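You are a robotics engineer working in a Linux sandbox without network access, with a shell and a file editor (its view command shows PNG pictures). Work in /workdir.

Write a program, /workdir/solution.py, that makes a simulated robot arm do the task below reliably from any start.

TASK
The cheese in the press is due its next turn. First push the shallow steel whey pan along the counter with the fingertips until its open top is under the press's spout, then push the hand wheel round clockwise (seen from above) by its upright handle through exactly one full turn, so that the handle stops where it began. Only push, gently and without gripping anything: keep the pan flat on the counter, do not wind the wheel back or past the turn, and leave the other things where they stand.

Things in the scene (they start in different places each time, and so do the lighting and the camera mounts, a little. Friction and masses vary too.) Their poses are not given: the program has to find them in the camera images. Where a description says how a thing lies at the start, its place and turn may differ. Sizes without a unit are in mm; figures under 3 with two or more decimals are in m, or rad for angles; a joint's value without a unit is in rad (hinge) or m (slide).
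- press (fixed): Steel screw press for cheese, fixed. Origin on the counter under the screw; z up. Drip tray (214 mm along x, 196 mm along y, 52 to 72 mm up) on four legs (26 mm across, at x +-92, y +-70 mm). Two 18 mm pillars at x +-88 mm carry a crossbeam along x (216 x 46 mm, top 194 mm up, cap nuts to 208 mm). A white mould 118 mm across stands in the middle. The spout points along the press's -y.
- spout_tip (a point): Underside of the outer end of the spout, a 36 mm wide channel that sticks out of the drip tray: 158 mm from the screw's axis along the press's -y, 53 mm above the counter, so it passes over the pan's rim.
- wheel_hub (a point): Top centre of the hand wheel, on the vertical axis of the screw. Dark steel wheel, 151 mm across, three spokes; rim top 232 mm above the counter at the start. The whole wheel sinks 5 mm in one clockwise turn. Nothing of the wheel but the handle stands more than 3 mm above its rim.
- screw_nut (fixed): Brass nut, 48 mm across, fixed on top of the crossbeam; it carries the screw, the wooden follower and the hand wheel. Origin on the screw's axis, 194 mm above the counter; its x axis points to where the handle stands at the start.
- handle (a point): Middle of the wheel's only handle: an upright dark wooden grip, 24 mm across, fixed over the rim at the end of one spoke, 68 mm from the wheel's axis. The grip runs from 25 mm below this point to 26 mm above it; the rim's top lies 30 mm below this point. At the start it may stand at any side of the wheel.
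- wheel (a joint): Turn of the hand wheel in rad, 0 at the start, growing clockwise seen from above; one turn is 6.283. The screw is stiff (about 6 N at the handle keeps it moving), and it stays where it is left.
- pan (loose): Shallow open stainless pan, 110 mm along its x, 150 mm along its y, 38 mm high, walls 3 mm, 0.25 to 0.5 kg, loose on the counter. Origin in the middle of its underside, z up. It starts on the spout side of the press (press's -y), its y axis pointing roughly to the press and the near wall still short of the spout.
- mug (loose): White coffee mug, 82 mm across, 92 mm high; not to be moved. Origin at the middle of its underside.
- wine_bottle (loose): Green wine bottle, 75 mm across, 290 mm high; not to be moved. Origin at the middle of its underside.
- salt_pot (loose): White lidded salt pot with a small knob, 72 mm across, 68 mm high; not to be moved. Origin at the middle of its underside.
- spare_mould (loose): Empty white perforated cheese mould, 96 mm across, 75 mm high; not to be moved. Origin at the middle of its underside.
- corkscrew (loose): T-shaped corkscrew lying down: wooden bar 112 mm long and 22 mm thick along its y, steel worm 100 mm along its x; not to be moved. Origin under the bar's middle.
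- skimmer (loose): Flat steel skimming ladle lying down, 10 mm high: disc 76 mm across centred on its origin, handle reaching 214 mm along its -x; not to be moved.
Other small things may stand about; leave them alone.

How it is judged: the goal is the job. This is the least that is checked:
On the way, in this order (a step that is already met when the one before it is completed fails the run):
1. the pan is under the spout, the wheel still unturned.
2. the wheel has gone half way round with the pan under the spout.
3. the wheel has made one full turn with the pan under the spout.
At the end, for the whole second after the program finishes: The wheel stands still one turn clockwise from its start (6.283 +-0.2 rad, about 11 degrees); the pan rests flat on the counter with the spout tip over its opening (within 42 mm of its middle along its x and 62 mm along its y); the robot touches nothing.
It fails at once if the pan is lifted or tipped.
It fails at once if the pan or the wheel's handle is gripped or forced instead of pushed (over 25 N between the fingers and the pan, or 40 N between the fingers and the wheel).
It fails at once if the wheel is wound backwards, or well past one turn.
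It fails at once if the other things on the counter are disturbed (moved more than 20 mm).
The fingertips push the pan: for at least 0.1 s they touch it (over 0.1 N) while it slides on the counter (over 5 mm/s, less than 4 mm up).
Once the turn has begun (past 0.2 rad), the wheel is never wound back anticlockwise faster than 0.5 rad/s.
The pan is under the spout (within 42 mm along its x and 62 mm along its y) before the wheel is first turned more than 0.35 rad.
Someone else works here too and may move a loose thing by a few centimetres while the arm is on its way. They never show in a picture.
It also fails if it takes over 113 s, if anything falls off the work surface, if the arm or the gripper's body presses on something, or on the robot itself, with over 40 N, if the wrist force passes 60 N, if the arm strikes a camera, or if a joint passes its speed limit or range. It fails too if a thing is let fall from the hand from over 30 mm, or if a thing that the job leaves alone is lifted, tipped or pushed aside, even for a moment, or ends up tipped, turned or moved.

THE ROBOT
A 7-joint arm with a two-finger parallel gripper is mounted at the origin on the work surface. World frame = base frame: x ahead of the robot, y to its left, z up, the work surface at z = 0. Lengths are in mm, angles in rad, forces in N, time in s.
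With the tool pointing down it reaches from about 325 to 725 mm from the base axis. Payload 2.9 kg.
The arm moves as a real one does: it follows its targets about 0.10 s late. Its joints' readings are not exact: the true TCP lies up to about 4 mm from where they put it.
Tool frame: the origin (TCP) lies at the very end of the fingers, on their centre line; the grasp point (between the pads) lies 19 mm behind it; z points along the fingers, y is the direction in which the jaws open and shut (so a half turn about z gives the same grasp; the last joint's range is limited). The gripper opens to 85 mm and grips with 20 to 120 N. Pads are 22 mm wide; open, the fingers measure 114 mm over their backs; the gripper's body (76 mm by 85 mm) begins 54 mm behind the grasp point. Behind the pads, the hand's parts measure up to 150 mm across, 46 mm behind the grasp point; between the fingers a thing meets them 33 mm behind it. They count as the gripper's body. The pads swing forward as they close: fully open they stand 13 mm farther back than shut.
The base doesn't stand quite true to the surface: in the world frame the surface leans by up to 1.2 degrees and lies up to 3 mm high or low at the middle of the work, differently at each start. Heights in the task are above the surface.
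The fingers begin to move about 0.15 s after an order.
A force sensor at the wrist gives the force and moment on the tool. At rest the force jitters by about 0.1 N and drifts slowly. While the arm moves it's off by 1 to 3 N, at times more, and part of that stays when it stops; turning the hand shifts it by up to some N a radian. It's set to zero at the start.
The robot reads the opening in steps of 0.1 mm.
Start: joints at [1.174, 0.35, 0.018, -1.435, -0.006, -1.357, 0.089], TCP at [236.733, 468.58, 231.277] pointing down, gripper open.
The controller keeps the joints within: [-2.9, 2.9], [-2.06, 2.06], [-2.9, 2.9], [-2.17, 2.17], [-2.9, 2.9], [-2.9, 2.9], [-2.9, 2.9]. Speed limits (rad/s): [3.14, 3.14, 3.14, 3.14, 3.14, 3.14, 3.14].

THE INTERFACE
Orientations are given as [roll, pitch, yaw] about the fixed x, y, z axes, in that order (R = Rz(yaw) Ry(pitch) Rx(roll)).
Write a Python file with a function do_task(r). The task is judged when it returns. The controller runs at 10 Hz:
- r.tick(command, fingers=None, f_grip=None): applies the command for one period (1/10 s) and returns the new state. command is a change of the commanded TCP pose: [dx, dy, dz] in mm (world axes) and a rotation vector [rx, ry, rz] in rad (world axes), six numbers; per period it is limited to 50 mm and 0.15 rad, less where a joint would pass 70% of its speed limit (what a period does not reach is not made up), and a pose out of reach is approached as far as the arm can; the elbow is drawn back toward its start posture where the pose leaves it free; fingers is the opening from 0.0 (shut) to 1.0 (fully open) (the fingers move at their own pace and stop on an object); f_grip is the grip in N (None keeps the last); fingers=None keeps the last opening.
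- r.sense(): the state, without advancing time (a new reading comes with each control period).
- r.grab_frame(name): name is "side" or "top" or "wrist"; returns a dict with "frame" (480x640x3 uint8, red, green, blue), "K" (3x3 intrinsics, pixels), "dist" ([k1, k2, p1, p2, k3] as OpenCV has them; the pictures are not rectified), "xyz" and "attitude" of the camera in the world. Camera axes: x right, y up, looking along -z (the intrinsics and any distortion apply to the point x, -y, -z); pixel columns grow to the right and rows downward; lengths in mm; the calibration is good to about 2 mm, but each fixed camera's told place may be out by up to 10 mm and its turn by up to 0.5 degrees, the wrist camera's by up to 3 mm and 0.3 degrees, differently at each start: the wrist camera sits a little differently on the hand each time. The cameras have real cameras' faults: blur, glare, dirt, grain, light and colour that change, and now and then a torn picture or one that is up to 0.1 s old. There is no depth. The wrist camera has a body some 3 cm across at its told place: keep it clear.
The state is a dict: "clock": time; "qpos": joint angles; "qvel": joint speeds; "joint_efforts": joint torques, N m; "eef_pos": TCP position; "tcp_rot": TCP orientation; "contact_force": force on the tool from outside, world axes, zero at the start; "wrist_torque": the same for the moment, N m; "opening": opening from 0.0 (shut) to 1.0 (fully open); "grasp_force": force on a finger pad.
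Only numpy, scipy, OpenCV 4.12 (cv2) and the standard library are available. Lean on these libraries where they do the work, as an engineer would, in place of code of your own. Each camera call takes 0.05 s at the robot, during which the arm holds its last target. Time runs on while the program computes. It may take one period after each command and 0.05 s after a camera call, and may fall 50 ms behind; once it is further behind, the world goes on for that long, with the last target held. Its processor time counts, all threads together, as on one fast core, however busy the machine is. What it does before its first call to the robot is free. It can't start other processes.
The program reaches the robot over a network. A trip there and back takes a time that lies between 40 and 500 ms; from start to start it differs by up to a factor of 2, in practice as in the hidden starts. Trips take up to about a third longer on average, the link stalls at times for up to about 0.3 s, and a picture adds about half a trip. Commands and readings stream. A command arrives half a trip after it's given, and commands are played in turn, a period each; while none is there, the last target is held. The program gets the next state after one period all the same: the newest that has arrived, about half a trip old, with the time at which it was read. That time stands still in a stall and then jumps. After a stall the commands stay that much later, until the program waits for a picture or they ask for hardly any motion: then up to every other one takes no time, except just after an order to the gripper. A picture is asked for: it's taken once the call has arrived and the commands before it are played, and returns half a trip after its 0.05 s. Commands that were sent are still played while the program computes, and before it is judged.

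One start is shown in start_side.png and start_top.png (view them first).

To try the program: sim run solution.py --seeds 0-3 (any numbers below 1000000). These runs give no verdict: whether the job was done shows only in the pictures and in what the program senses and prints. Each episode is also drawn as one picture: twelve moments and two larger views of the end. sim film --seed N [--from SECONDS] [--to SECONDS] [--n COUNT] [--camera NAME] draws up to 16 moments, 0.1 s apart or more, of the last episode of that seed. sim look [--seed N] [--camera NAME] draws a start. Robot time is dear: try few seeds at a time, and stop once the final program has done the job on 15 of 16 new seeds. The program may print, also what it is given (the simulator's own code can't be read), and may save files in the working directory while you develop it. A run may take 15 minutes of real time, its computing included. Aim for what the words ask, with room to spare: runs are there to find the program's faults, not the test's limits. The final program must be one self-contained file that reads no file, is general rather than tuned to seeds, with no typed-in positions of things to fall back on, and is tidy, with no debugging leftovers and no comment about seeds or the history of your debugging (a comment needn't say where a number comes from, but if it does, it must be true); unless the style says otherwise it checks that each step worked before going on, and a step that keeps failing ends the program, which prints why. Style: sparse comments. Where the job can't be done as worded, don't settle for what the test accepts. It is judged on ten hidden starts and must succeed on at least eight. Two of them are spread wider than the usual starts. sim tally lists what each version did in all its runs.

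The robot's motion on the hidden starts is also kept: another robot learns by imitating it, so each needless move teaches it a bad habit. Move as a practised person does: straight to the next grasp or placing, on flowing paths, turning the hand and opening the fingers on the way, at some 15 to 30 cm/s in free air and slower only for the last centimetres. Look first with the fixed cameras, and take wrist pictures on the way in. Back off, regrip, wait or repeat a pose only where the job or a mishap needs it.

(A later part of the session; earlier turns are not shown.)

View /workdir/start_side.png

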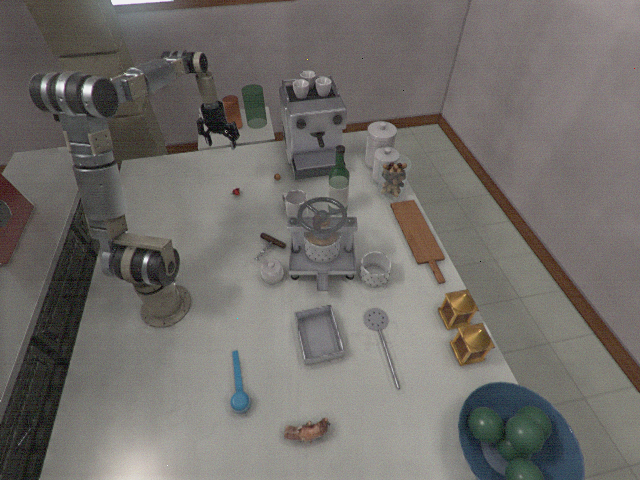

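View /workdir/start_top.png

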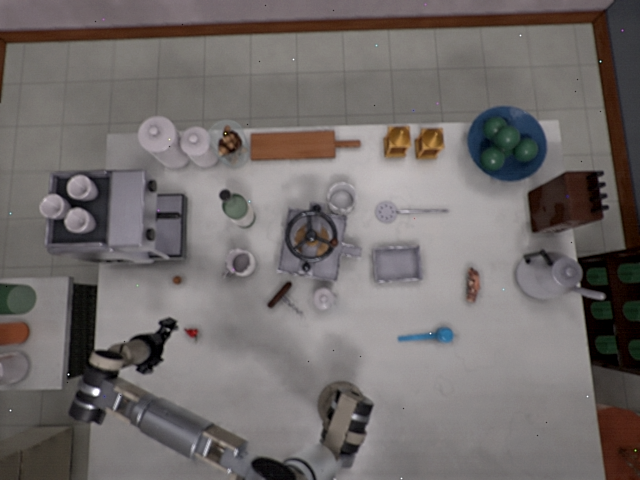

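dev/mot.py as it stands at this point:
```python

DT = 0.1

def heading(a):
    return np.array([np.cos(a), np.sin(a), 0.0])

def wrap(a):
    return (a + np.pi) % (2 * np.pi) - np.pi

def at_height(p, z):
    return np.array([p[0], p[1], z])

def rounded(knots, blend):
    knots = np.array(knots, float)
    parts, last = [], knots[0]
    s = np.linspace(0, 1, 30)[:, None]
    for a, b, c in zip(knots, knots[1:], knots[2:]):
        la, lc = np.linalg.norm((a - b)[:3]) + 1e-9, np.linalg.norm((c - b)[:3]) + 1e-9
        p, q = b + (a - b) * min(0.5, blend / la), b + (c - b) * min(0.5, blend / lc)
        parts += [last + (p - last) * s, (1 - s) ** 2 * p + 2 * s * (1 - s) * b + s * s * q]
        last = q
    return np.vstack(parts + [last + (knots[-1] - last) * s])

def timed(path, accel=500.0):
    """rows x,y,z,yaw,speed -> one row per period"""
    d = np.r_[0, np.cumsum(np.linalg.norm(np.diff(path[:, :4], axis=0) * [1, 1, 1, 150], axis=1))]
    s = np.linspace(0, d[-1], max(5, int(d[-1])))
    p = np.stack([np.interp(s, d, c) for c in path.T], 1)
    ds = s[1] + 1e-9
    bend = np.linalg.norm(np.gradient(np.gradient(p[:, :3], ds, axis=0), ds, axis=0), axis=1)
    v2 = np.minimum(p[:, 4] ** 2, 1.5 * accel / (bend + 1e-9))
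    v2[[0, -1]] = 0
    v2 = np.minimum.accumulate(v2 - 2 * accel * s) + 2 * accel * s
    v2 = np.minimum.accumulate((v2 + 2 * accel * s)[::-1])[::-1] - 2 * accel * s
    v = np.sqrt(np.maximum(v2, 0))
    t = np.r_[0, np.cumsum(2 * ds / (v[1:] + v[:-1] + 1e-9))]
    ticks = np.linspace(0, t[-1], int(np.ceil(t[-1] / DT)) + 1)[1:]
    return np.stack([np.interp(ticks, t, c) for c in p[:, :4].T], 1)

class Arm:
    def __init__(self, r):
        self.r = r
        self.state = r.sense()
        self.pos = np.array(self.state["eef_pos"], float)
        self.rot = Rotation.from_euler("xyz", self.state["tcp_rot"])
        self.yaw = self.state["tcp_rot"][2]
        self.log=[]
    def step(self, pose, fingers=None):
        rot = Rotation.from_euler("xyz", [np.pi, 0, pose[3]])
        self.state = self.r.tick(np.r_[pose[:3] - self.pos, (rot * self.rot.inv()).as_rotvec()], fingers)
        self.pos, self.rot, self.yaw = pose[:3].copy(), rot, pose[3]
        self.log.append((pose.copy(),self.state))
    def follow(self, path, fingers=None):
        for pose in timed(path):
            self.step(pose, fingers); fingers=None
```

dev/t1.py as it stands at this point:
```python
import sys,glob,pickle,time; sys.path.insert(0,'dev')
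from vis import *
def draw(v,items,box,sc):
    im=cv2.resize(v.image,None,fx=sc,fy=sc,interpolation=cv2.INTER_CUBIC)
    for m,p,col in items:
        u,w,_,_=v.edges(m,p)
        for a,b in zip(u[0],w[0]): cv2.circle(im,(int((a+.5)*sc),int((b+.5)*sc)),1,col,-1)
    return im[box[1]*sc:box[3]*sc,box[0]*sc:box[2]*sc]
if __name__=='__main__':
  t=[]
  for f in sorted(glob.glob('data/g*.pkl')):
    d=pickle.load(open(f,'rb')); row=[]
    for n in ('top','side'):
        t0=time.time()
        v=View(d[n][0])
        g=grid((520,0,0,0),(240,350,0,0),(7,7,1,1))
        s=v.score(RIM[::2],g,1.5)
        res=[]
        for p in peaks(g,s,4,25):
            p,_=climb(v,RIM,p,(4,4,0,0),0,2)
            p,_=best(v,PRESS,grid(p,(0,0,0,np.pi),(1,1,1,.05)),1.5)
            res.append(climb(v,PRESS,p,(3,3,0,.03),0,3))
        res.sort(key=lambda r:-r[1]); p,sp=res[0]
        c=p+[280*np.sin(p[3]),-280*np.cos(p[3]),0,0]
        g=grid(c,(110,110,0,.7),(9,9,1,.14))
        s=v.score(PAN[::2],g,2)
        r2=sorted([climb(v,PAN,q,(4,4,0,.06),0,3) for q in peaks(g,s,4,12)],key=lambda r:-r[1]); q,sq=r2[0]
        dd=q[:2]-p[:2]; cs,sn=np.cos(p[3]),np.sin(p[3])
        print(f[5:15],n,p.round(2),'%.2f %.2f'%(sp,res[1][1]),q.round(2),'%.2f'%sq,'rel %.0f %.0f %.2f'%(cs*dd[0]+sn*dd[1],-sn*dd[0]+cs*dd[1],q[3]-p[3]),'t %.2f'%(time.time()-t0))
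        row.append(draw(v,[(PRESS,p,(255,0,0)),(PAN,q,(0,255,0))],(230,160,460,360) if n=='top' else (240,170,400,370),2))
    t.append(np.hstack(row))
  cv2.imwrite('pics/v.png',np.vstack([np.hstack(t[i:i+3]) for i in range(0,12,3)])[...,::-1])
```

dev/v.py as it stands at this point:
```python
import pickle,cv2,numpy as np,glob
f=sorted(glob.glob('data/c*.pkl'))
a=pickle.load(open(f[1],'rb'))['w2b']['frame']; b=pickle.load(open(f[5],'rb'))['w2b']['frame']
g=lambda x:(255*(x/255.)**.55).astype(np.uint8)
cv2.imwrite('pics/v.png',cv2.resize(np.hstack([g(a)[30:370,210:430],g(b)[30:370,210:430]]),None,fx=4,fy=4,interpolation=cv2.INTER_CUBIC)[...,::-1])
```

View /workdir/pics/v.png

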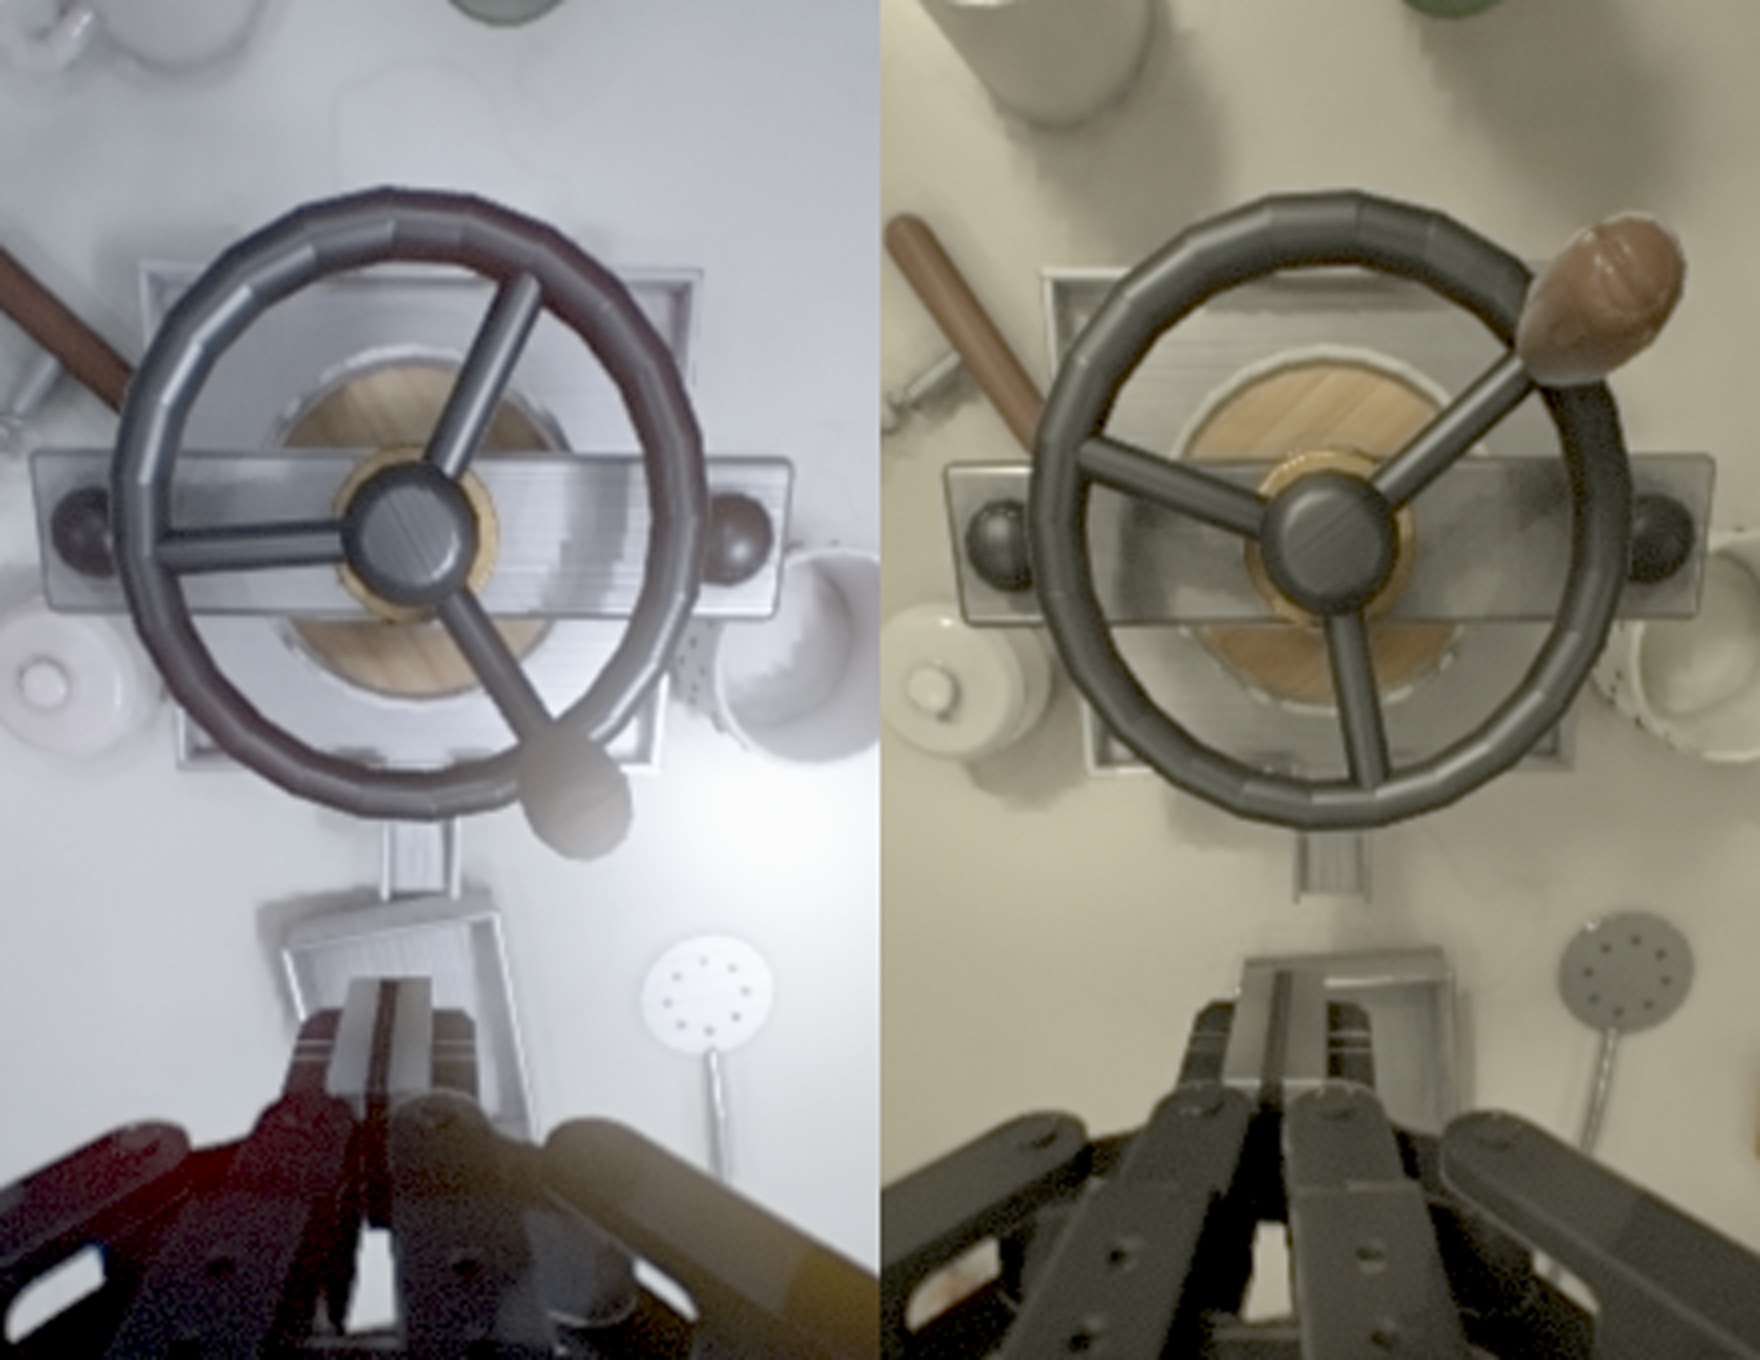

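```bash
cd /workdir; cat > solution.py <<'E'
"""Push the whey pan under the press's spout, then push the hand wheel round once.

Poses are (x, y, z, yaw) in mm and rad. Things are found by fitting models of their edges to the pictures.
"""
import cv2
import numpy as np
from scipy.spatial.transform import Rotation

cv2.setNumThreads(1)

DT = 0.1
TURN = 2 * np.pi
TRIES = 3
REACH = (325.0, 725.0)
FREE_SPEED, NEAR_SPEED, TOUCH_SPEED, PUSH_SPEED = 280.0, 150.0, 45.0, 90.0
CLEAR_Z = 335.0  # over the handle and the bottle

SPOUT = 158.0
PAN_X, PAN_Y, PAN_Z = 55.0, 75.0, 38.0
RIM_Z, CRANK, HANDLE_Z, PITCH = 224.5, 68.0, 262.0, 5.0

PAD = 11.0
PAN_OPENING = 0.85
PAN_PUSH_Z = 9.0  # the TCP's height; the open fingertips stand about 10 mm higher
MAX_SLANT = 0.44  # pushed more sideways than this, the pan would pivot on one finger
WHEEL_PUSH_Z = 254.0
HANDLE_GAP = (23.0, 24.0)  # TCP to the handle's axis in contact, along the tool's x and y
PAN_FORCE, WHEEL_FORCE = 14.0, 26.0


class Failure(Exception):
    pass


def heading(angle):
    return np.array([np.cos(angle), np.sin(angle), 0.0])


def wrap(angle):
    return (angle + np.pi) % TURN - np.pi


def at_height(point, z):
    return np.array([point[0], point[1], z])


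def to_world(pose, x, y, z=0.0):
    return pose[:3] + x * heading(pose[3]) + y * heading(pose[3] + np.pi / 2) + [0, 0, z]


def to_local(pose, point):
    d = point - pose[:3]
    return np.array([d @ heading(pose[3]), d @ heading(pose[3] + np.pi / 2)])


# Edge models. A row is a point, its tangent, and the signed radius of the tube round it.

def outline(points, tangents, radius=0.0):
    sides = (radius, -radius) if radius else (0.0,)
    return np.vstack([np.c_[points, tangents, np.full(len(points), side)] for side in sides])


def line(a, b, step, radius=0.0):
    a, b = np.array(a, float), np.array(b, float)
    length = np.linalg.norm(b - a)
    n = round(length / step)
    return outline(a + np.outer((np.arange(n) + 0.5) / n, b - a), np.tile((b - a) / length, (n, 1)), radius)


def ring(r, z, n, radius=0.0):
    a = np.arange(n) * TURN / n
    c, s = np.cos(a), np.sin(a)
    return outline(np.c_[r * c, r * s, np.full(n, z)], np.c_[-s, c, 0 * a], radius)


def rectangle(x, y, z, step):
    corners = [(x, y, z), (-x, y, z), (-x, -y, z), (x, -y, z)]
    return np.vstack([line(corners[i - 1], corners[i], step) for i in range(4)])


RIM = ring(CRANK, RIM_Z, 37, 7.5)
SPOKES = np.vstack([line(at_height(20 * heading(a), RIM_Z), at_height(58 * heading(a), RIM_Z), 4, 5.0)
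                    for a in np.arange(3) * TURN / 3])
WHEEL = np.vstack([ring(CRANK - 0.3, RIM_Z, 61, 7.5), SPOKES, ring(16.5, RIM_Z + 5, 16)])
FRAME = np.vstack([rectangle(106, 97, 72, 14), rectangle(108, 23, 194, 14),
                   line((17, -100, 66), (17, -SPOUT, 66), 5), line((-17, -100, 66), (-17, -SPOUT, 66), 5),
                   line((-17, -SPOUT, 55), (17, -SPOUT, 55), 5)])
PRESS = np.vstack([RIM, FRAME])
PAN_ROUGH = np.vstack([rectangle(PAN_X - 1, PAN_Y - 1, PAN_Z, 12), rectangle(PAN_X - 2, PAN_Y - 2, 2, 20)])
PAN = np.vstack([rectangle(PAN_X, PAN_Y, PAN_Z, 5), rectangle(PAN_X - 3, PAN_Y - 3, PAN_Z, 10),
                 rectangle(PAN_X - 3, PAN_Y - 3, 3, 10)])


class View:
    """A picture, with a field of its edge directions that hardly depends on the light."""

    def __init__(self, shot):
        self.K = np.array(shot["K"], float)
        self.image = shot["frame"]
        if np.any(shot["dist"]):
            self.image = cv2.undistort(self.image, self.K, np.array(shot["dist"], float))
        self.origin = np.array(shot["xyz"], float)
        self.M = self.K @ (Rotation.from_euler("xyz", shot["attitude"]).as_matrix() * [1, -1, -1]).T
        grey = cv2.GaussianBlur(cv2.cvtColor(self.image.astype(np.float32), cv2.COLOR_RGB2GRAY), (0, 0), 0.8)
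        gx, gy = cv2.Scharr(grey, -1, 1, 0) / 32, cv2.Scharr(grey, -1, 0, 1) / 32
        power = gx * gx + gy * gy
        power += 5 * np.median(power[::4, ::4]) + 0.3 + 0.5 * cv2.blur(power, (15, 15))
        self.fields = {0: cv2.merge([(gx * gx - gy * gy) / power, 2 * gx * gy / power])}

    def edges(self, model, poses):
        """Pixels and normals of the model's edges, one row per pose."""
        poses, M, K = np.atleast_2d(poses), self.M, self.K.astype(np.float32)
        model = model.astype(np.float32)
        c, s = np.cos(poses[:, 3:]), np.sin(poses[:, 3:])
        turned = np.stack([c * M[:, 0] + s * M[:, 1], c * M[:, 1] - s * M[:, 0], 0 * c + M[:, 2]], -1)
        turned = turned.transpose(1, 0, 2).astype(np.float32)
        p = turned @ model[:, :3].T + (M @ (poses[:, :3] - self.origin).T).astype(np.float32)[..., None]
        t = turned @ model[:, 3:6].T
        depth = np.maximum(p[2], 1)
        u, v = p[0] / depth, p[1] / depth
        nu, nv = v * t[2] - t[1], t[0] - u * t[2]
        norm = np.sqrt(nu * nu + nv * nv) + 1e-6
        nu, nv = nu / norm, nv / norm
        off_axis = nu * (u - K[0, 2]) + nv * (v - K[1, 2])
        offset = model[:, 6] * np.sqrt(K[0, 0] ** 2 + off_axis ** 2) / depth
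        return u + offset * nu, v + offset * nv, nu, nv

    def score(self, model, poses, blur=0):
        if blur not in self.fields:
            self.fields[blur] = cv2.GaussianBlur(self.fields[0], (0, 0), blur)
        u, v, nu, nv = self.edges(model, poses)
        e = cv2.remap(self.fields[blur], u, v, cv2.INTER_LINEAR)
        return (e[..., 0] * (nu * nu - nv * nv) + e[..., 1] * 2 * nu * nv).mean(1)

    def redness(self, model, pose):
        u, v, _, _ = self.edges(model, pose)
        rgb = cv2.remap(cv2.blur(self.image, (3, 3)), u, v, cv2.INTER_LINEAR)[0].astype(float)
        return (rgb[:, 0] - rgb[:, 1]) / (rgb[:, 0] + rgb[:, 1] + 10)


def grid(centre, spans, steps):
    axes = [c + d * np.arange(-round(s / d), round(s / d) + 1) if s else [c]
            for c, s, d in zip(centre, spans, steps)]
    return np.stack(np.meshgrid(*axes, indexing="ij"), -1).reshape(-1, 4)


def peaks(poses, scores, count, apart):
    scores = scores.copy()
    for _ in range(count):
        pose = poses[scores.argmax()]
        scores[np.hypot(*(poses[:, :2] - pose[:2]).T) < apart] = -1
        yield pose


def best(view, model, poses, blur=0):
    scores = view.score(model, poses, blur)
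    return poses[scores.argmax()], float(scores.max())


def refine(view, model, pose, steps, blurs=(1.5, 0, 0)):
    steps = np.array(steps, float)
    for blur in blurs:
        for _ in range(6):
            last = pose
            pose, score = best(view, model, grid(pose, steps, steps), blur)
            if np.array_equal(pose, last):
                break
        steps /= 2
    return pose, score


def top_fit(fits):
    return max(fits, key=lambda fit: fit[1])


def find_press(view):
    poses = grid((REACH[1] / 2, 0, 0, 0), (REACH[1] / 2, REACH[1], 0, 0), (7, 7, 0, 0))
    radius = np.hypot(poses[:, 0], poses[:, 1])
    poses = poses[(radius > REACH[0]) & (radius < REACH[1])]
    fits = []
    for pose in peaks(poses, view.score(RIM[::2], poses, 1.5), 8, 25):
        pose, _ = refine(view, RIM, pose, (4, 4, 0, 0), (0, 0))
        pose, _ = best(view, PRESS, grid(pose, (0, 0, 0, np.pi), (0, 0, 0, 0.05)), 1.5)
        fits.append(refine(view, PRESS, pose, (3, 3, 0, 0.03), (0, 0, 0)))
    return top_fit(fits)


def survey(views):
    """The press and the pan from the fixed cameras, or None."""
    fits = [find_press(view) for view in views]
    lead, lead_score = top_fit(fits)
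    agreed = [(view, pose) for view, (pose, _) in zip(views, fits)
              if np.linalg.norm((pose - lead)[:2]) < 50 and abs(wrap(pose[3] - lead[3])) < 0.15]
    if lead_score < (0.2 if len(agreed) > 1 else 0.3):
        return None
    press = np.mean([np.r_[pose[:3], lead[3] + wrap(pose[3] - lead[3])] for _, pose in agreed], 0)
    guess = np.r_[to_world(press, 0, -SPOUT - PAN_Y - 60), press[3]]
    poses = grid(guess, (120, 120, 0, 0.7), (8, 8, 0, 0.1))
    scores = np.mean([view.score(PAN_ROUGH, poses + (pose - press) * [1, 1, 0, 0], 1.5)
                      for view, pose in agreed], 0)
    return (press, poses[scores.argmax()]) if scores.max() > 0.15 else None


def find_pan(view, guess, span, turn):
    poses = grid(guess, (span, span, 0, turn), (5, 5, 0, 0.06))
    starts = peaks(poses, view.score(PAN_ROUGH, poses, 3), 5, 8)
    return top_fit(refine(view, PAN, pose, (2, 2, 3, 0.02), (2, 1, 0)) for pose in starts)


def handle_score(view, wheel):
    """How well a brown grip, taken as an ellipsoid, shows on the wheel's x axis."""
    centre, size = np.array([CRANK, 0, HANDLE_Z + 1]), np.array([12, 12, 27])
    eye = (np.r_[to_local(wheel, view.origin), view.origin[2] - wheel[2]] - centre) / size
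    e1, e2 = np.linalg.svd(eye[None])[2][1:]
    a = np.arange(32)[:, None] * TURN / 32
    spread, tangents = (np.cos(a) * e1 + np.sin(a) * e2) * size, (np.cos(a) * e2 - np.sin(a) * e1) * size
    contour = view.score(outline(centre + spread, tangents), wheel, 1)[0]
    inside = view.redness(outline(centre + 0.6 * spread, tangents), wheel)
    brown = np.percentile(inside, 20) - np.median(view.redness(ring(CRANK, RIM_Z, 36), wheel))
    return contour + 3 * np.clip(brown, -0.03, 0.1)


def find_wheel(view, press):
    """The wheel's pose with its x axis toward the handle, or None."""
    poses = grid(press, (36, 36, 12, 0), (3, 3, 6, 0))
    pose, _ = refine(view, RIM, best(view, RIM, poses, 2)[0], (1.5, 1.5, 3, 0))
    pose, _ = best(view, SPOKES, grid(pose, (0, 0, 0, TURN / 6), (0, 0, 0, 0.02)), 1)
    pose, score = refine(view, WHEEL, pose, (1, 1, 2, 0.02), (1, 0, 0))
    options = [pose + [0, 0, 0, k * TURN / 3] for k in range(3)]
    marks = np.array([handle_score(view, option) for option in options])
    if score < 0.25 or np.diff(np.sort(marks))[-1] < 0.08:
        return None
    return options[marks.argmax()]


# Motion. A path's row is x, y, z, yaw, top speed.

def rounded(knots, blend):
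    knots = np.array(knots, float)
    s = np.linspace(0, 1, 30)[:, None]
    parts, last = [], knots[0]
    for a, b, c in zip(knots, knots[1:], knots[2:]):
        p, q = (b + (n - b) * min(0.5, blend / (np.linalg.norm((n - b)[:3]) + 1e-9)) for n in (a, c))
        parts += [last + (p - last) * s, (1 - s) ** 2 * p + 2 * s * (1 - s) * b + s * s * q]
        last = q
    return np.vstack(parts + [last + (knots[-1] - last) * s])


def timed(path, accel=500.0):
    """One pose per control period, from rest to rest."""
    travel = np.r_[0, np.cumsum(np.linalg.norm(np.diff(path[:, :4], axis=0) * [1, 1, 1, 150], axis=1))]
    s, ds = np.linspace(0, travel[-1] + 1e-3, max(5, int(travel[-1])), retstep=True)
    path = np.stack([np.interp(s, travel, column) for column in path.T], 1)
    bend = np.linalg.norm(np.gradient(np.gradient(path[:, :3], ds, axis=0), ds, axis=0), axis=1)
    v2 = np.minimum(path[:, 4] ** 2, 1.5 * accel / (bend + 1e-9))
    v2[[0, -1]] = 0
    ramp = 2 * accel * s
    v2 = np.minimum.accumulate(v2 - ramp) + ramp
    v2 = np.minimum.accumulate((v2 + ramp)[::-1])[::-1] - ramp
    v = np.sqrt(np.maximum(v2, 0))
    t = np.r_[0, np.cumsum(2 * ds / (v[1:] + v[:-1]))]
    ticks = np.linspace(0, t[-1], int(np.ceil(t[-1] / DT)) + 1)[1:]
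    return np.stack([np.interp(ticks, t, column) for column in path[:, :4].T], 1)


class Arm:
    def __init__(self, r):
        self.r = r
        self.state = r.sense()
        self.pos = np.array(self.state["eef_pos"], float)
        self.yaw = self.state["tcp_rot"][2]
        self.rot = Rotation.from_euler("xyz", self.state["tcp_rot"])
        self.felt = []

    def knot(self, speed):
        return np.r_[self.pos, self.yaw, speed]

    def step(self, pose, fingers=None):
        rot = Rotation.from_euler("xyz", [np.pi, 0, pose[3]])
        self.state = self.r.tick(np.r_[pose[:3] - self.pos, (rot * self.rot.inv()).as_rotvec()], fingers)
        self.pos, self.yaw, self.rot = pose[:3].copy(), pose[3], rot

    def follow(self, path, fingers=None, max_force=np.inf):
        """Stops early and returns False if the force grows by more than max_force."""
        rest = np.array(self.state["contact_force"])
        self.felt = []
        for pose in timed(path):
            self.step(pose, fingers)
            fingers = None
            force = self.state["contact_force"] - rest
            self.felt.append((np.array(self.state["eef_pos"]), force))
            if np.linalg.norm(force) > max_force:
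                return False
        return True

    def look(self):
        # The arm lags its targets, and a picture may be a period old.
        for _ in range(2):
            self.step(np.r_[self.pos, self.yaw])
        return View(self.r.grab_frame("wrist"))


# The job.

def keep_looking(look, what):
    for _ in range(TRIES):
        found = look()
        if found is not None:
            return found
    raise Failure(f"cannot make out {what}")


def go_behind_pan(arm, pan):
    goal, yaw = to_world(pan, 0, -PAN_Y - 30, 105), arm.yaw + wrap(pan[3] + np.pi / 2 - arm.yaw)
    knots = [arm.knot(FREE_SPEED)]
    for share in (0.2, 0.75):
        via = at_height(arm.pos + share * (goal - arm.pos), CLEAR_Z)
        via[:2] *= max(1, (REACH[0] + 25) / np.hypot(*via[:2]))
        knots.append(np.r_[via, arm.yaw + share * (yaw - arm.yaw), FREE_SPEED])
    arm.follow(rounded(knots + [np.r_[goal, yaw, NEAR_SPEED]], 150), PAN_OPENING)


def locate_pan(arm, guess):
    def look():
        pan, score = find_pan(arm.look(), guess, 65, 0.42)
        return pan if score > 0.22 else None
    return keep_looking(look, "the pan from the wrist")


def push_pan(arm, pan, press):
    """Slides the pan straight, square on two spread fingertips. Returns where it should now be."""
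    across, along = to_local(pan, to_world(press, 0, -SPOUT - 5))
    if along < 5:
        raise Failure("the pan cannot be brought under the spout by pushing it forward")
    across = np.clip(across, -along * np.tan(MAX_SLANT), along * np.tan(MAX_SLANT))
    yaw = arm.yaw + wrap(pan[3] + np.pi / 2 - arm.yaw)
    touch = -PAN_Y - PAD
    knots = [arm.knot(NEAR_SPEED)] + [np.r_[to_world(pan, x, y, z), yaw, speed] for x, y, z, speed in (
        (0, touch - 20, PAN_Z + 15, NEAR_SPEED),
        (0, touch - 20, PAN_PUSH_Z, 1.5 * TOUCH_SPEED),
        (0, touch, PAN_PUSH_Z, TOUCH_SPEED),
        (0.25 * across, touch + 0.25 * along, PAN_PUSH_Z, PUSH_SPEED),
        (across, touch + along, PAN_PUSH_Z, PUSH_SPEED))]
    if not arm.follow(rounded(knots, 20), max_force=PAN_FORCE):
        print("the push on the pan met resistance")
    pushed = max(0.0, to_local(pan, arm.pos)[1] - touch) / along
    return np.r_[to_world(pan, pushed * across, pushed * along), pan[3]]


def go_over_wheel(arm, press):
    """Ends with the camera about over the hub, where it sees the wheel, the spout and the pan."""
    back = -heading(arm.yaw)
    yaw = arm.yaw + wrap(press[3] + np.pi / 2 - arm.yaw)
    arm.follow(rounded([arm.knot(PUSH_SPEED), np.r_[arm.pos + 14 * back + [0, 0, 6], arm.yaw, PUSH_SPEED],
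                        np.r_[at_height(arm.pos + 14 * back, 70), arm.yaw, FREE_SPEED]], 15)[:-1].tolist()
               and np.vstack([]), 0.0)
E
python3 - <<'E'
s=open('/workdir/solution.py').read()
s=s[:s.index('def go_over_wheel')]+'''def go_over_wheel(arm, press):
    """Ends with the camera about over the hub, where it sees the wheel, the spout and the pan."""
    clear = arm.pos - 16 * heading(arm.yaw)
    yaw = arm.yaw + wrap(press[3] + np.pi / 2 - arm.yaw)
    knots = [arm.knot(PUSH_SPEED),
             np.r_[clear + [0, 0, 8], arm.yaw, PUSH_SPEED],
             np.r_[at_height(clear, 80), arm.yaw, FREE_SPEED],
             np.r_[to_world(press, 0, -200, CLEAR_Z - 20), yaw, FREE_SPEED],
             np.r_[to_world(press, 0, -90, CLEAR_Z), yaw, NEAR_SPEED]]
    arm.follow(rounded(knots, 100), 0.0, delay=6)


def inspect(arm, press, pan):
    """The wheel, the pan, and the spout's tip in the pan's frame."""
    def look():
        view = arm.look()
        wheel = find_wheel(view, press)
        seen, score = find_pan(view, pan, 45, 0.3)
        if wheel is None or score < 0.12:
            return None
        frame, _ = refine(view, FRAME, np.r_[wheel[:3], press[3]], (2, 2, 0, 0.02), (2, 1, 0))
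        return wheel, seen, to_local(seen, to_world(frame, 0, -SPOUT))
    return keep_looking(look, "the wheel and the pan from above")


def turn_wheel(arm, wheel, angle):
    """Drives the handle clockwise before the shut fingertips, then lifts the hand to where it sees the wheel.

    Returns the mean force that the fingertips met along the rim.
    """
    def behind(turned, slack=0.0, lift=0.0):
        a = wheel[3] - turned
        forward = a - np.pi / 2
        gap = np.hypot(HANDLE_GAP[0] * np.cos(forward - arm.yaw), HANDLE_GAP[1] * np.sin(forward - arm.yaw))
        point = wheel[:3] + CRANK * heading(a) - (gap + slack) * heading(forward)
        return point + [0, 0, WHEEL_PUSH_Z - PITCH * turned / TURN + lift]

    way_in = rounded([arm.knot(NEAR_SPEED),
                      np.r_[behind(0, 18, 65), arm.yaw, NEAR_SPEED],
                      np.r_[behind(0, 18), arm.yaw, 1.5 * TOUCH_SPEED],
                      np.r_[behind(0), arm.yaw, TOUCH_SPEED]], 30)
    circle = [np.r_[behind(a), arm.yaw, min(PUSH_SPEED, TOUCH_SPEED + 100 * a, 20 + 150 * (angle - a))]
              for a in np.linspace(0, angle, 300)]
    if not arm.follow(np.vstack([way_in, circle]), max_force=WHEEL_FORCE):
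        print("the push on the handle met too much resistance")
    drag = np.mean([force @ np.cross([0, 0, 1], pos - wheel[:3]) / CRANK for pos, force in arm.felt])

    radial = at_height(arm.pos - wheel[:3], 0)
    clear = arm.pos + 10 * np.cross([0, 0, 1], radial) / np.linalg.norm(radial)
    hidden = max(0.0, (clear - wheel[:3]) @ heading(arm.yaw) + 20)
    arm.follow(rounded([arm.knot(PUSH_SPEED),
                        np.r_[clear + [0, 0, 4], arm.yaw, PUSH_SPEED],
                        np.r_[at_height(clear, CLEAR_Z - 15), arm.yaw, NEAR_SPEED],
                        np.r_[at_height(clear - hidden * heading(arm.yaw), CLEAR_Z), arm.yaw, NEAR_SPEED]], 25))
    return drag


def place_pan(arm, press, pan):
    """Returns the wheel's pose, seen in the picture that shows the pan in place."""
    for _ in range(TRIES):
        go_behind_pan(arm, pan)
        pan = push_pan(arm, locate_pan(arm, pan), press)
        go_over_wheel(arm, press)
        wheel, pan, tip = inspect(arm, press, pan)
        print(f"spout tip {tip[0]:.0f} mm across and {tip[1]:.0f} mm along from the pan's middle")
        if abs(tip[0]) < 36 and abs(tip[1]) < 45:
            return wheel
    raise Failure("the pan does not get under the spout")


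def wind_once(arm, wheel):
    start, left = wheel[3], TURN
    for _ in range(TRIES):
        drag = turn_wheel(arm, wheel, left)
        before, wheel = wheel, keep_looking(lambda: find_wheel(arm.look(), wheel), "the wheel after the turn")
        moved = (before[3] - wheel[3] + 0.1) % TURN - 0.1
        # A whole turn and no turn look alike; the force tells them apart.
        if left > np.pi and moved < 0.5 and drag > 1.5:
            moved += TURN
        left -= moved
        print(f"wheel turned {TURN - left:.2f} rad")
        if left < -0.2:
            raise Failure("the wheel went past the turn and may not be wound back")
        if left < 0.11:
            return
    raise Failure("the wheel does not get round")


def do_task(r):
    try:
        press, pan = keep_looking(lambda: survey([View(r.grab_frame(name)) for name in ("top", "side")]),
                                  "the press and the pan")
        arm = Arm(r)
        wind_once(arm, place_pan(arm, press, pan))
        print("done")
    except Failure as failure:
        print(f"stopped: {failure}")
'''
s=s.replace('''fingers=None, max_force=np.inf):
        """Stops early and returns False if the force grows by more than max_force."""''','''fingers=None, delay=0, max_force=np.inf):
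        """Orders the fingers after delay periods. Stops and returns False if the force grows by max_force."""''')
s=s.replace('''        for pose in timed(path):
            self.step(pose, fingers)
            fingers = None
''','''        for i, pose in enumerate(timed(path)):
            self.step(pose, fingers if i == delay else None)
''').replace("start, left = wheel[3], TURN","left = TURN")
open('/workdir/solution.py','w').write(s)
E
cat > dev/t2.py <<'E'
import sys,glob,pickle,time; sys.path.insert(0,'.')
from solution import *
np.set_printoptions(suppress=True,precision=2,linewidth=200)
def draw(v,items,box,sc):
    im=cv2.resize((255*(v.image/255.)**.6).astype(np.uint8),None,fx=sc,fy=sc,interpolation=cv2.INTER_CUBIC)
    for m,p,col in items:
        u,w,_,_=v.edges(m,p)
        for a,b in zip(u[0],w[0]): cv2.circle(im,(int((a+.5)*sc),int((b+.5)*sc)),1,col,-1)
    return im[box[1]*sc:box[3]*sc,box[0]*sc:box[2]*sc]
if __name__=='__main__':
  for f in sorted(glob.glob('data/g*.pkl')):
    d=pickle.load(open(f,'rb')); t0=time.time(); p,q=survey([View(d[n][0]) for n in('top','side')]); print(p,to_local(p,q[:3]),round(q[3]-p[3],2),'%.2f'%(time.time()-t0))
  T=[]
  for f in sorted(glob.glob('data/c*.pkl')):
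    d=pickle.load(open(f,'rb')); p,q=survey([View(d[n][0]) for n in('top','side')]); print(f,p,q)
    for k in('w1','w1b'):
        t0=time.time(); v=View(d[k]); a,s=find_pan(v,q,65,.42); print('  pan',a,a-q,'%.2f t%.2f'%(s,time.time()-t0))
    im=draw(v,[(PAN,a,(0,255,0))],(200,0,440,260),2)
    for k in('w2','w2b'):
        t0=time.time(); v=View(d[k]); w=find_wheel(v,p); t0=time.time()-t0
        fr,s=refine(v, FRAME, np.r_[w[:3], p[3]], (2, 2, 0, 0.02), (2, 1, 0))
        print('  wheel',w,v.score(WHEEL,w),np.array([handle_score(v,w+[0,0,0,k*TURN/3]) for k in range(3)]),'t%.2f'%t0,'frame',fr,'%.2f'%s)
    T.append(np.vstack([im,draw(v,[(WHEEL,w,(0,255,0)),(FRAME,fr,(255,0,0)),(line((68,0,237),(68,0,288),3),w,(0,255,255))],(200,30,440,290),2)]))
  cv2.imwrite('pics/v.png',np.vstack([np.hstack(T[:3]),np.hstack(T[3:])])[...,::-1])
E
export OMP_NUM_THREADS=1 OPENBLAS_NUM_THREADS=1; python3 dev/t2.py
```

View /workdir/pics/v.png

```text
[558.62  70.75   0.     0.01] [   0.05 -285.  ] 0.0 0.49
[541.   119.38   0.    -0.5 ] [   2.61 -264.27] -0.3 0.29
[549.   169.12   0.     0.01] [  16.18 -277.18] -0.1 0.34
[524.62  38.75   0.    -0.37] [  16.62 -269.42] 0.0 0.31
[578.12  19.88   0.     0.05] [   8.42 -285.44] 0.0 0.33
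[492.88 103.88   0.    -0.21] [  18.33 -264.43] 0.0 0.30
[572.38 186.62   0.    -0.2 ] [ -12.66 -271.1 ] -0.2 0.32
[509.12  40.75   0.    -0.14] [ -12.5  -262.48] -0.1 0.37
[583.38  59.12   0.    -0.33] [  20.15 -277.7 ] 0.0 0.33
[522.12  40.88   0.    -0.23] [ -21.07 -273.31] -0.2 0.31
[507.88 171.     0.     0.2 ] [ -21.93 -280.39] -0.1 0.31
[479.75 194.88   0.    -0.01] [  15.85 -268.9 ] 0.2 0.31
[561.62  91.62   0.    -0.21] [   7.83 -291.36] 0.2 0.32
[540.62 135.75   0.    -0.03] [  -0.84 -261.01] -0.1 0.32
data/c3072_13127.pkl [599.12 196.38   0.    -0.24] [530.19 -80.4    0.    -0.14]
  pan [526.19 -96.4    4.5   -0.13] [ -4.   -16.     4.5    0.01] 0.61 t0.10
  pan [527.69 -95.9    0.    -0.13] [ -2.5  -15.5    0.     0.01] 0.58 t0.10
  wheel [596.62 182.62   3.25   0.22] [0.63] [0.58 0.03 0.02] t0.05 frame [596.12 183.12   3.25  -0.25] 0.28
  wheel [596.62 182.38   3.     0.22] [0.64] [ 0.56  0.01 -0.  ] t0.05 frame [596.12 182.38   3.    -0.24] 0.24
data/c3122_13178.pkl [550.38  54.5    0.    -0.4 ] [ 443.26 -182.94    0.     -0.2 ]
  pan [ 443.76 -184.94   -3.     -0.22] [ 0.5  -2.   -3.   -0.02] 0.52 t0.12
  pan [ 443.26 -183.94   -5.25   -0.22] [ 0.   -1.   -5.25 -0.01] 0.53 t0.11
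  wheel [548.25  54.88  -3.75  -1.37] [0.67] [ 0.23 -0.14 -0.02] t0.04 frame [545.25  55.38  -3.75  -0.42] 0.32
  wheel [548.12  54.75  -3.75  -1.37] [0.68] [ 0.24 -0.15  0.02] t0.04 frame [544.62  55.75  -3.75  -0.41] 0.33
data/c3193_13205.pkl [591.    -3.62   0.    -0.07] [ 547.24 -271.96    0.      0.03]
  pan [ 550.24 -268.46    5.25    0.02] [ 3.    3.5   5.25 -0.01] 0.42 t0.12
  pan [ 555.24 -271.46  -17.25    0.03] [  8.     0.5  -17.25  -0.01] 0.40 t0.11
  wheel [591.     0.38   1.75   2.14] [0.69] [ 0.61 -0.11 -0.08] t0.04 frame [589.5   -0.62   1.75  -0.08] 0.28
  wheel [590.88   0.12   1.75   2.15] [0.7] [ 0.6  -0.12 -0.07] t0.04 frame [590.88   0.12   1.75  -0.09] 0.27
data/c3258_13105.pkl [500.88  31.12   0.     0.17] [ 543.17 -241.53    0.     -0.13]
  pan [ 541.67 -244.03   -0.75   -0.11] [-1.5  -2.5  -0.75  0.01] 0.53 t0.10
  pan [ 542.67 -243.53    2.25   -0.11] [-0.5  -2.    2.25  0.02] 0.56 t0.11
  wheel [503.38  30.5   -1.5    1.5 ] [0.66] [ 0.67 -0.14 -0.06] t0.04 frame [501.38  30.    -1.5    0.14] 0.31
  wheel [503.38  30.38  -1.5    1.49] [0.66] [ 0.68 -0.1  -0.06] t0.04 frame [501.38  29.88  -1.5    0.14] 0.30
data/c3280_13096.pkl [581.62  60.     0.    -0.55] [ 437.42 -158.36    0.     -0.55]
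  pan [ 427.42 -164.36    1.5    -0.61] [-10.    -6.     1.5   -0.07] 0.44 t0.10
  pan [ 426.92 -162.86    0.     -0.61] [-10.5   -4.5    0.    -0.07] 0.47 t0.14
  wheel [574.38  55.    -1.75  -0.32] [0.65] [ 0.57  0.03 -0.08] t0.07 frame [572.88  56.    -1.75  -0.57] 0.27
  wheel [574.12  54.62  -2.    -0.32] [0.66] [ 0.64  0.06 -0.03] t0.07 frame [572.12  57.12  -2.    -0.57] 0.25
data/c3373_13042.pkl [577.    -2.38   0.    -0.06] [ 575.06 -294.83    0.      0.04]
  pan [ 583.06 -293.33   -3.      0.  ] [ 8.    1.5  -3.   -0.04] 0.51 t0.10
  pan [ 583.06 -292.83   -2.25    0.  ] [ 8.    2.   -2.25 -0.04] 0.52 t0.11
  wheel [584.12  -5.     0.     0.65] [0.64] [0.58 0.03 0.01] t0.05 frame [585.62  -5.     0.    -0.06] 0.34
  wheel [584.75  -5.25   0.     0.63] [0.63] [0.71 0.01 0.04] t0.05 frame [583.75  -4.75   0.    -0.05] 0.31
```

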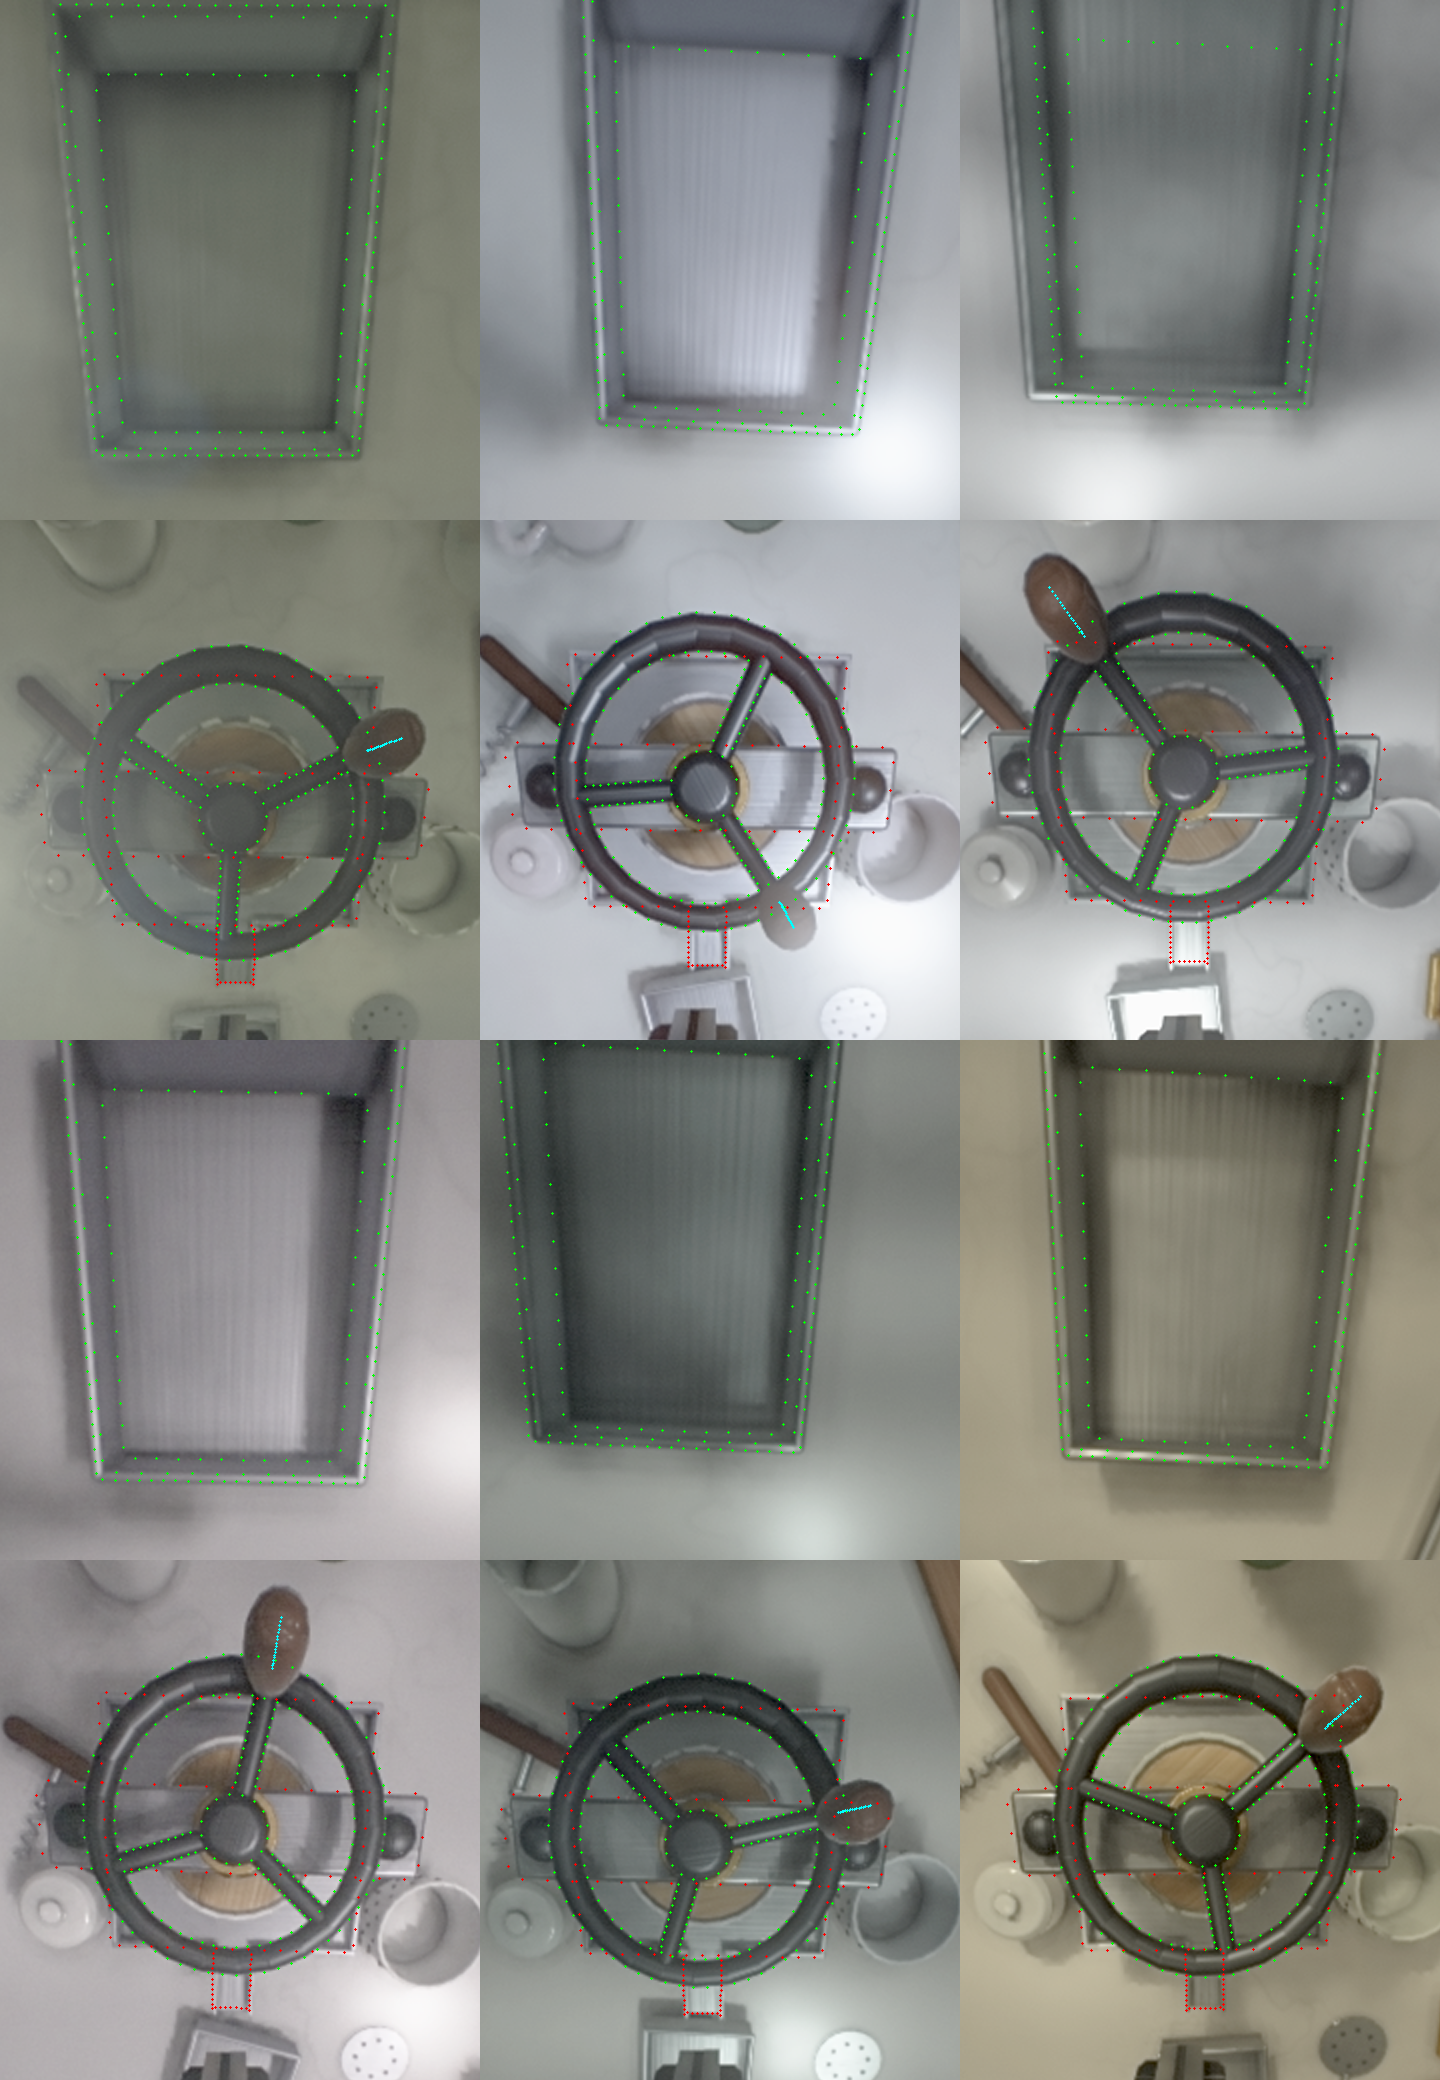

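```bash
cd /workdir; python3 - <<'E'
s=open('solution.py').read()
old=s[s.index("    starts = peaks(poses, view.score(PAN_ROUGH, poses, 3), 5, 8)"):s.index("def handle_score")]
s=s.replace(old,'''    poses = np.vstack([grid(np.r_[pose[:2], 0, pose[3]], (6, 6, 8, 0.03), (2, 2, 4, 0.03))
                       for pose in peaks(poses, view.score(PAN_ROUGH, poses, 3), 5, 9)])
    pose, score = refine(view, PAN, best(view, PAN, poses, 1)[0], (1, 1, 1.5, 0.01), (1, 0))
    return np.r_[pose[:2], np.clip(pose[2], -9, 9), pose[3]], score


''')
open('solution.py','w').write(s)
E
export OMP_NUM_THREADS=1 OPENBLAS_NUM_THREADS=1; python3 dev/t2.py | grep pan
cat > dev/rec.py <<'E'

import pickle as _p
_task=do_task
class _R:
    def __init__(s,r): s.r=r; s.log=[]; s.shots=[]
    def sense(s): return s.r.sense()
    def tick(s,c,fingers=None,f_grip=None):
        st=s.r.tick(c,fingers,f_grip); s.log.append((np.array(c),st)); return st
    def grab_frame(s,n):
        f=s.r.grab_frame(n); s.shots.append((n,len(s.log),f)); return f
def do_task(r):
    w=_R(r); s0=r.sense()
    try: _task(w)
    finally:
        k='%d_%d'%(w.shots[0][2]['xyz'][0]*10,w.shots[0][2]['xyz'][2]*10)
        _p.dump(dict(s0=s0,log=w.log,shots=w.shots),open(f'/workdir/data/r{k}.pkl','wb')); print('rec',k)
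E
cat solution.py dev/rec.py > dev/try.py; sim run dev/try.py --seeds 20-22
```

```text
  pan [526.19 -96.4    4.75  -0.13] [ -4.   -16.     4.75   0.01] 0.60 t0.13
  pan [527.69 -95.9    0.    -0.13] [ -2.5  -15.5    0.     0.01] 0.58 t0.12
  pan [ 443.76 -184.94   -3.25   -0.22] [ 0.5  -2.   -3.25 -0.02] 0.53 t0.13
  pan [ 443.76 -184.44   -3.25   -0.22] [ 0.5  -1.5  -3.25 -0.02] 0.54 t0.16
  pan [ 550.24 -268.46    4.75    0.02] [ 3.    3.5   4.75 -0.01] 0.42 t0.12
  pan [ 551.24 -267.46    8.75    0.02] [ 4.    4.5   8.75 -0.01] 0.40 t0.14
  pan [ 541.67 -244.03   -0.75   -0.11] [-1.5  -2.5  -0.75  0.01] 0.53 t0.13
  pan [ 542.67 -243.53    2.5    -0.11] [-0.5  -2.    2.5   0.02] 0.56 t0.12
  pan [ 427.42 -164.36    1.5    -0.61] [-10.    -6.     1.5   -0.07] 0.44 t0.13
  pan [ 426.92 -162.86    0.     -0.61] [-10.5   -4.5    0.    -0.07] 0.47 t0.13
  pan [ 583.56 -292.83   -3.25    0.01] [ 8.5   2.   -3.25 -0.03] 0.51 t0.13
  pan [ 583.06 -292.83   -2.5     0.  ] [ 8.    2.   -2.5  -0.03] 0.52 t0.13
seed 20: ran (28.24 s, 0.31 s of it while the program computed)
  peaks (forces smoothed over 0.04 s; joint_speed as a share of its limit): {'wrist_N': 42.31, 'joint_speed': 0.42}
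  printed:
    spout tip -16 mm across and 8 mm along from the pan's middle
    the push on the handle met too much resistance
    wheel turned 2.03 rad
    the push on the handle met too much resistance
    wheel turned 5.29 rad
    wheel turned 6.15 rad
    stopped: the wheel does not get round
    rec 3241_13218
seed 21: ran (24.67 s, 0.09 s of it while the program computed)
  peaks (forces smoothed over 0.04 s; joint_speed as a share of its limit): {'wrist_N': 35.96, 'joint_speed': 0.38}
  printed:
    spout tip -10 mm across and 8 mm along from the pan's middle
    the push on the handle met too much resistance
    wheel turned 2.67 rad
    wheel turned 6.24 rad
    done
    rec 3624_13116
seed 22: ran (29.82 s, 0.09 s of it while the program computed)
  peaks (forces smoothed over 0.04 s; joint_speed as a share of its limit): {'wrist_N': 47.81, 'joint_speed': 0.42}
  printed:
    spout tip 1 mm across and -9 mm along from the pan's middle
    the push on the handle met too much resistance
    wheel turned 1.46 rad
    wheel turned 6.13 rad
    wheel turned 6.23 rad
    done
    rec 3196_12930
seed 20 drawn, picture: /workdir/pics/film_23_20.png
seed 21 drawn, picture: /workdir/pics/film_23_21.png
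seed 22 drawn, picture: /workdir/pics/film_23_22.png
3 run
```

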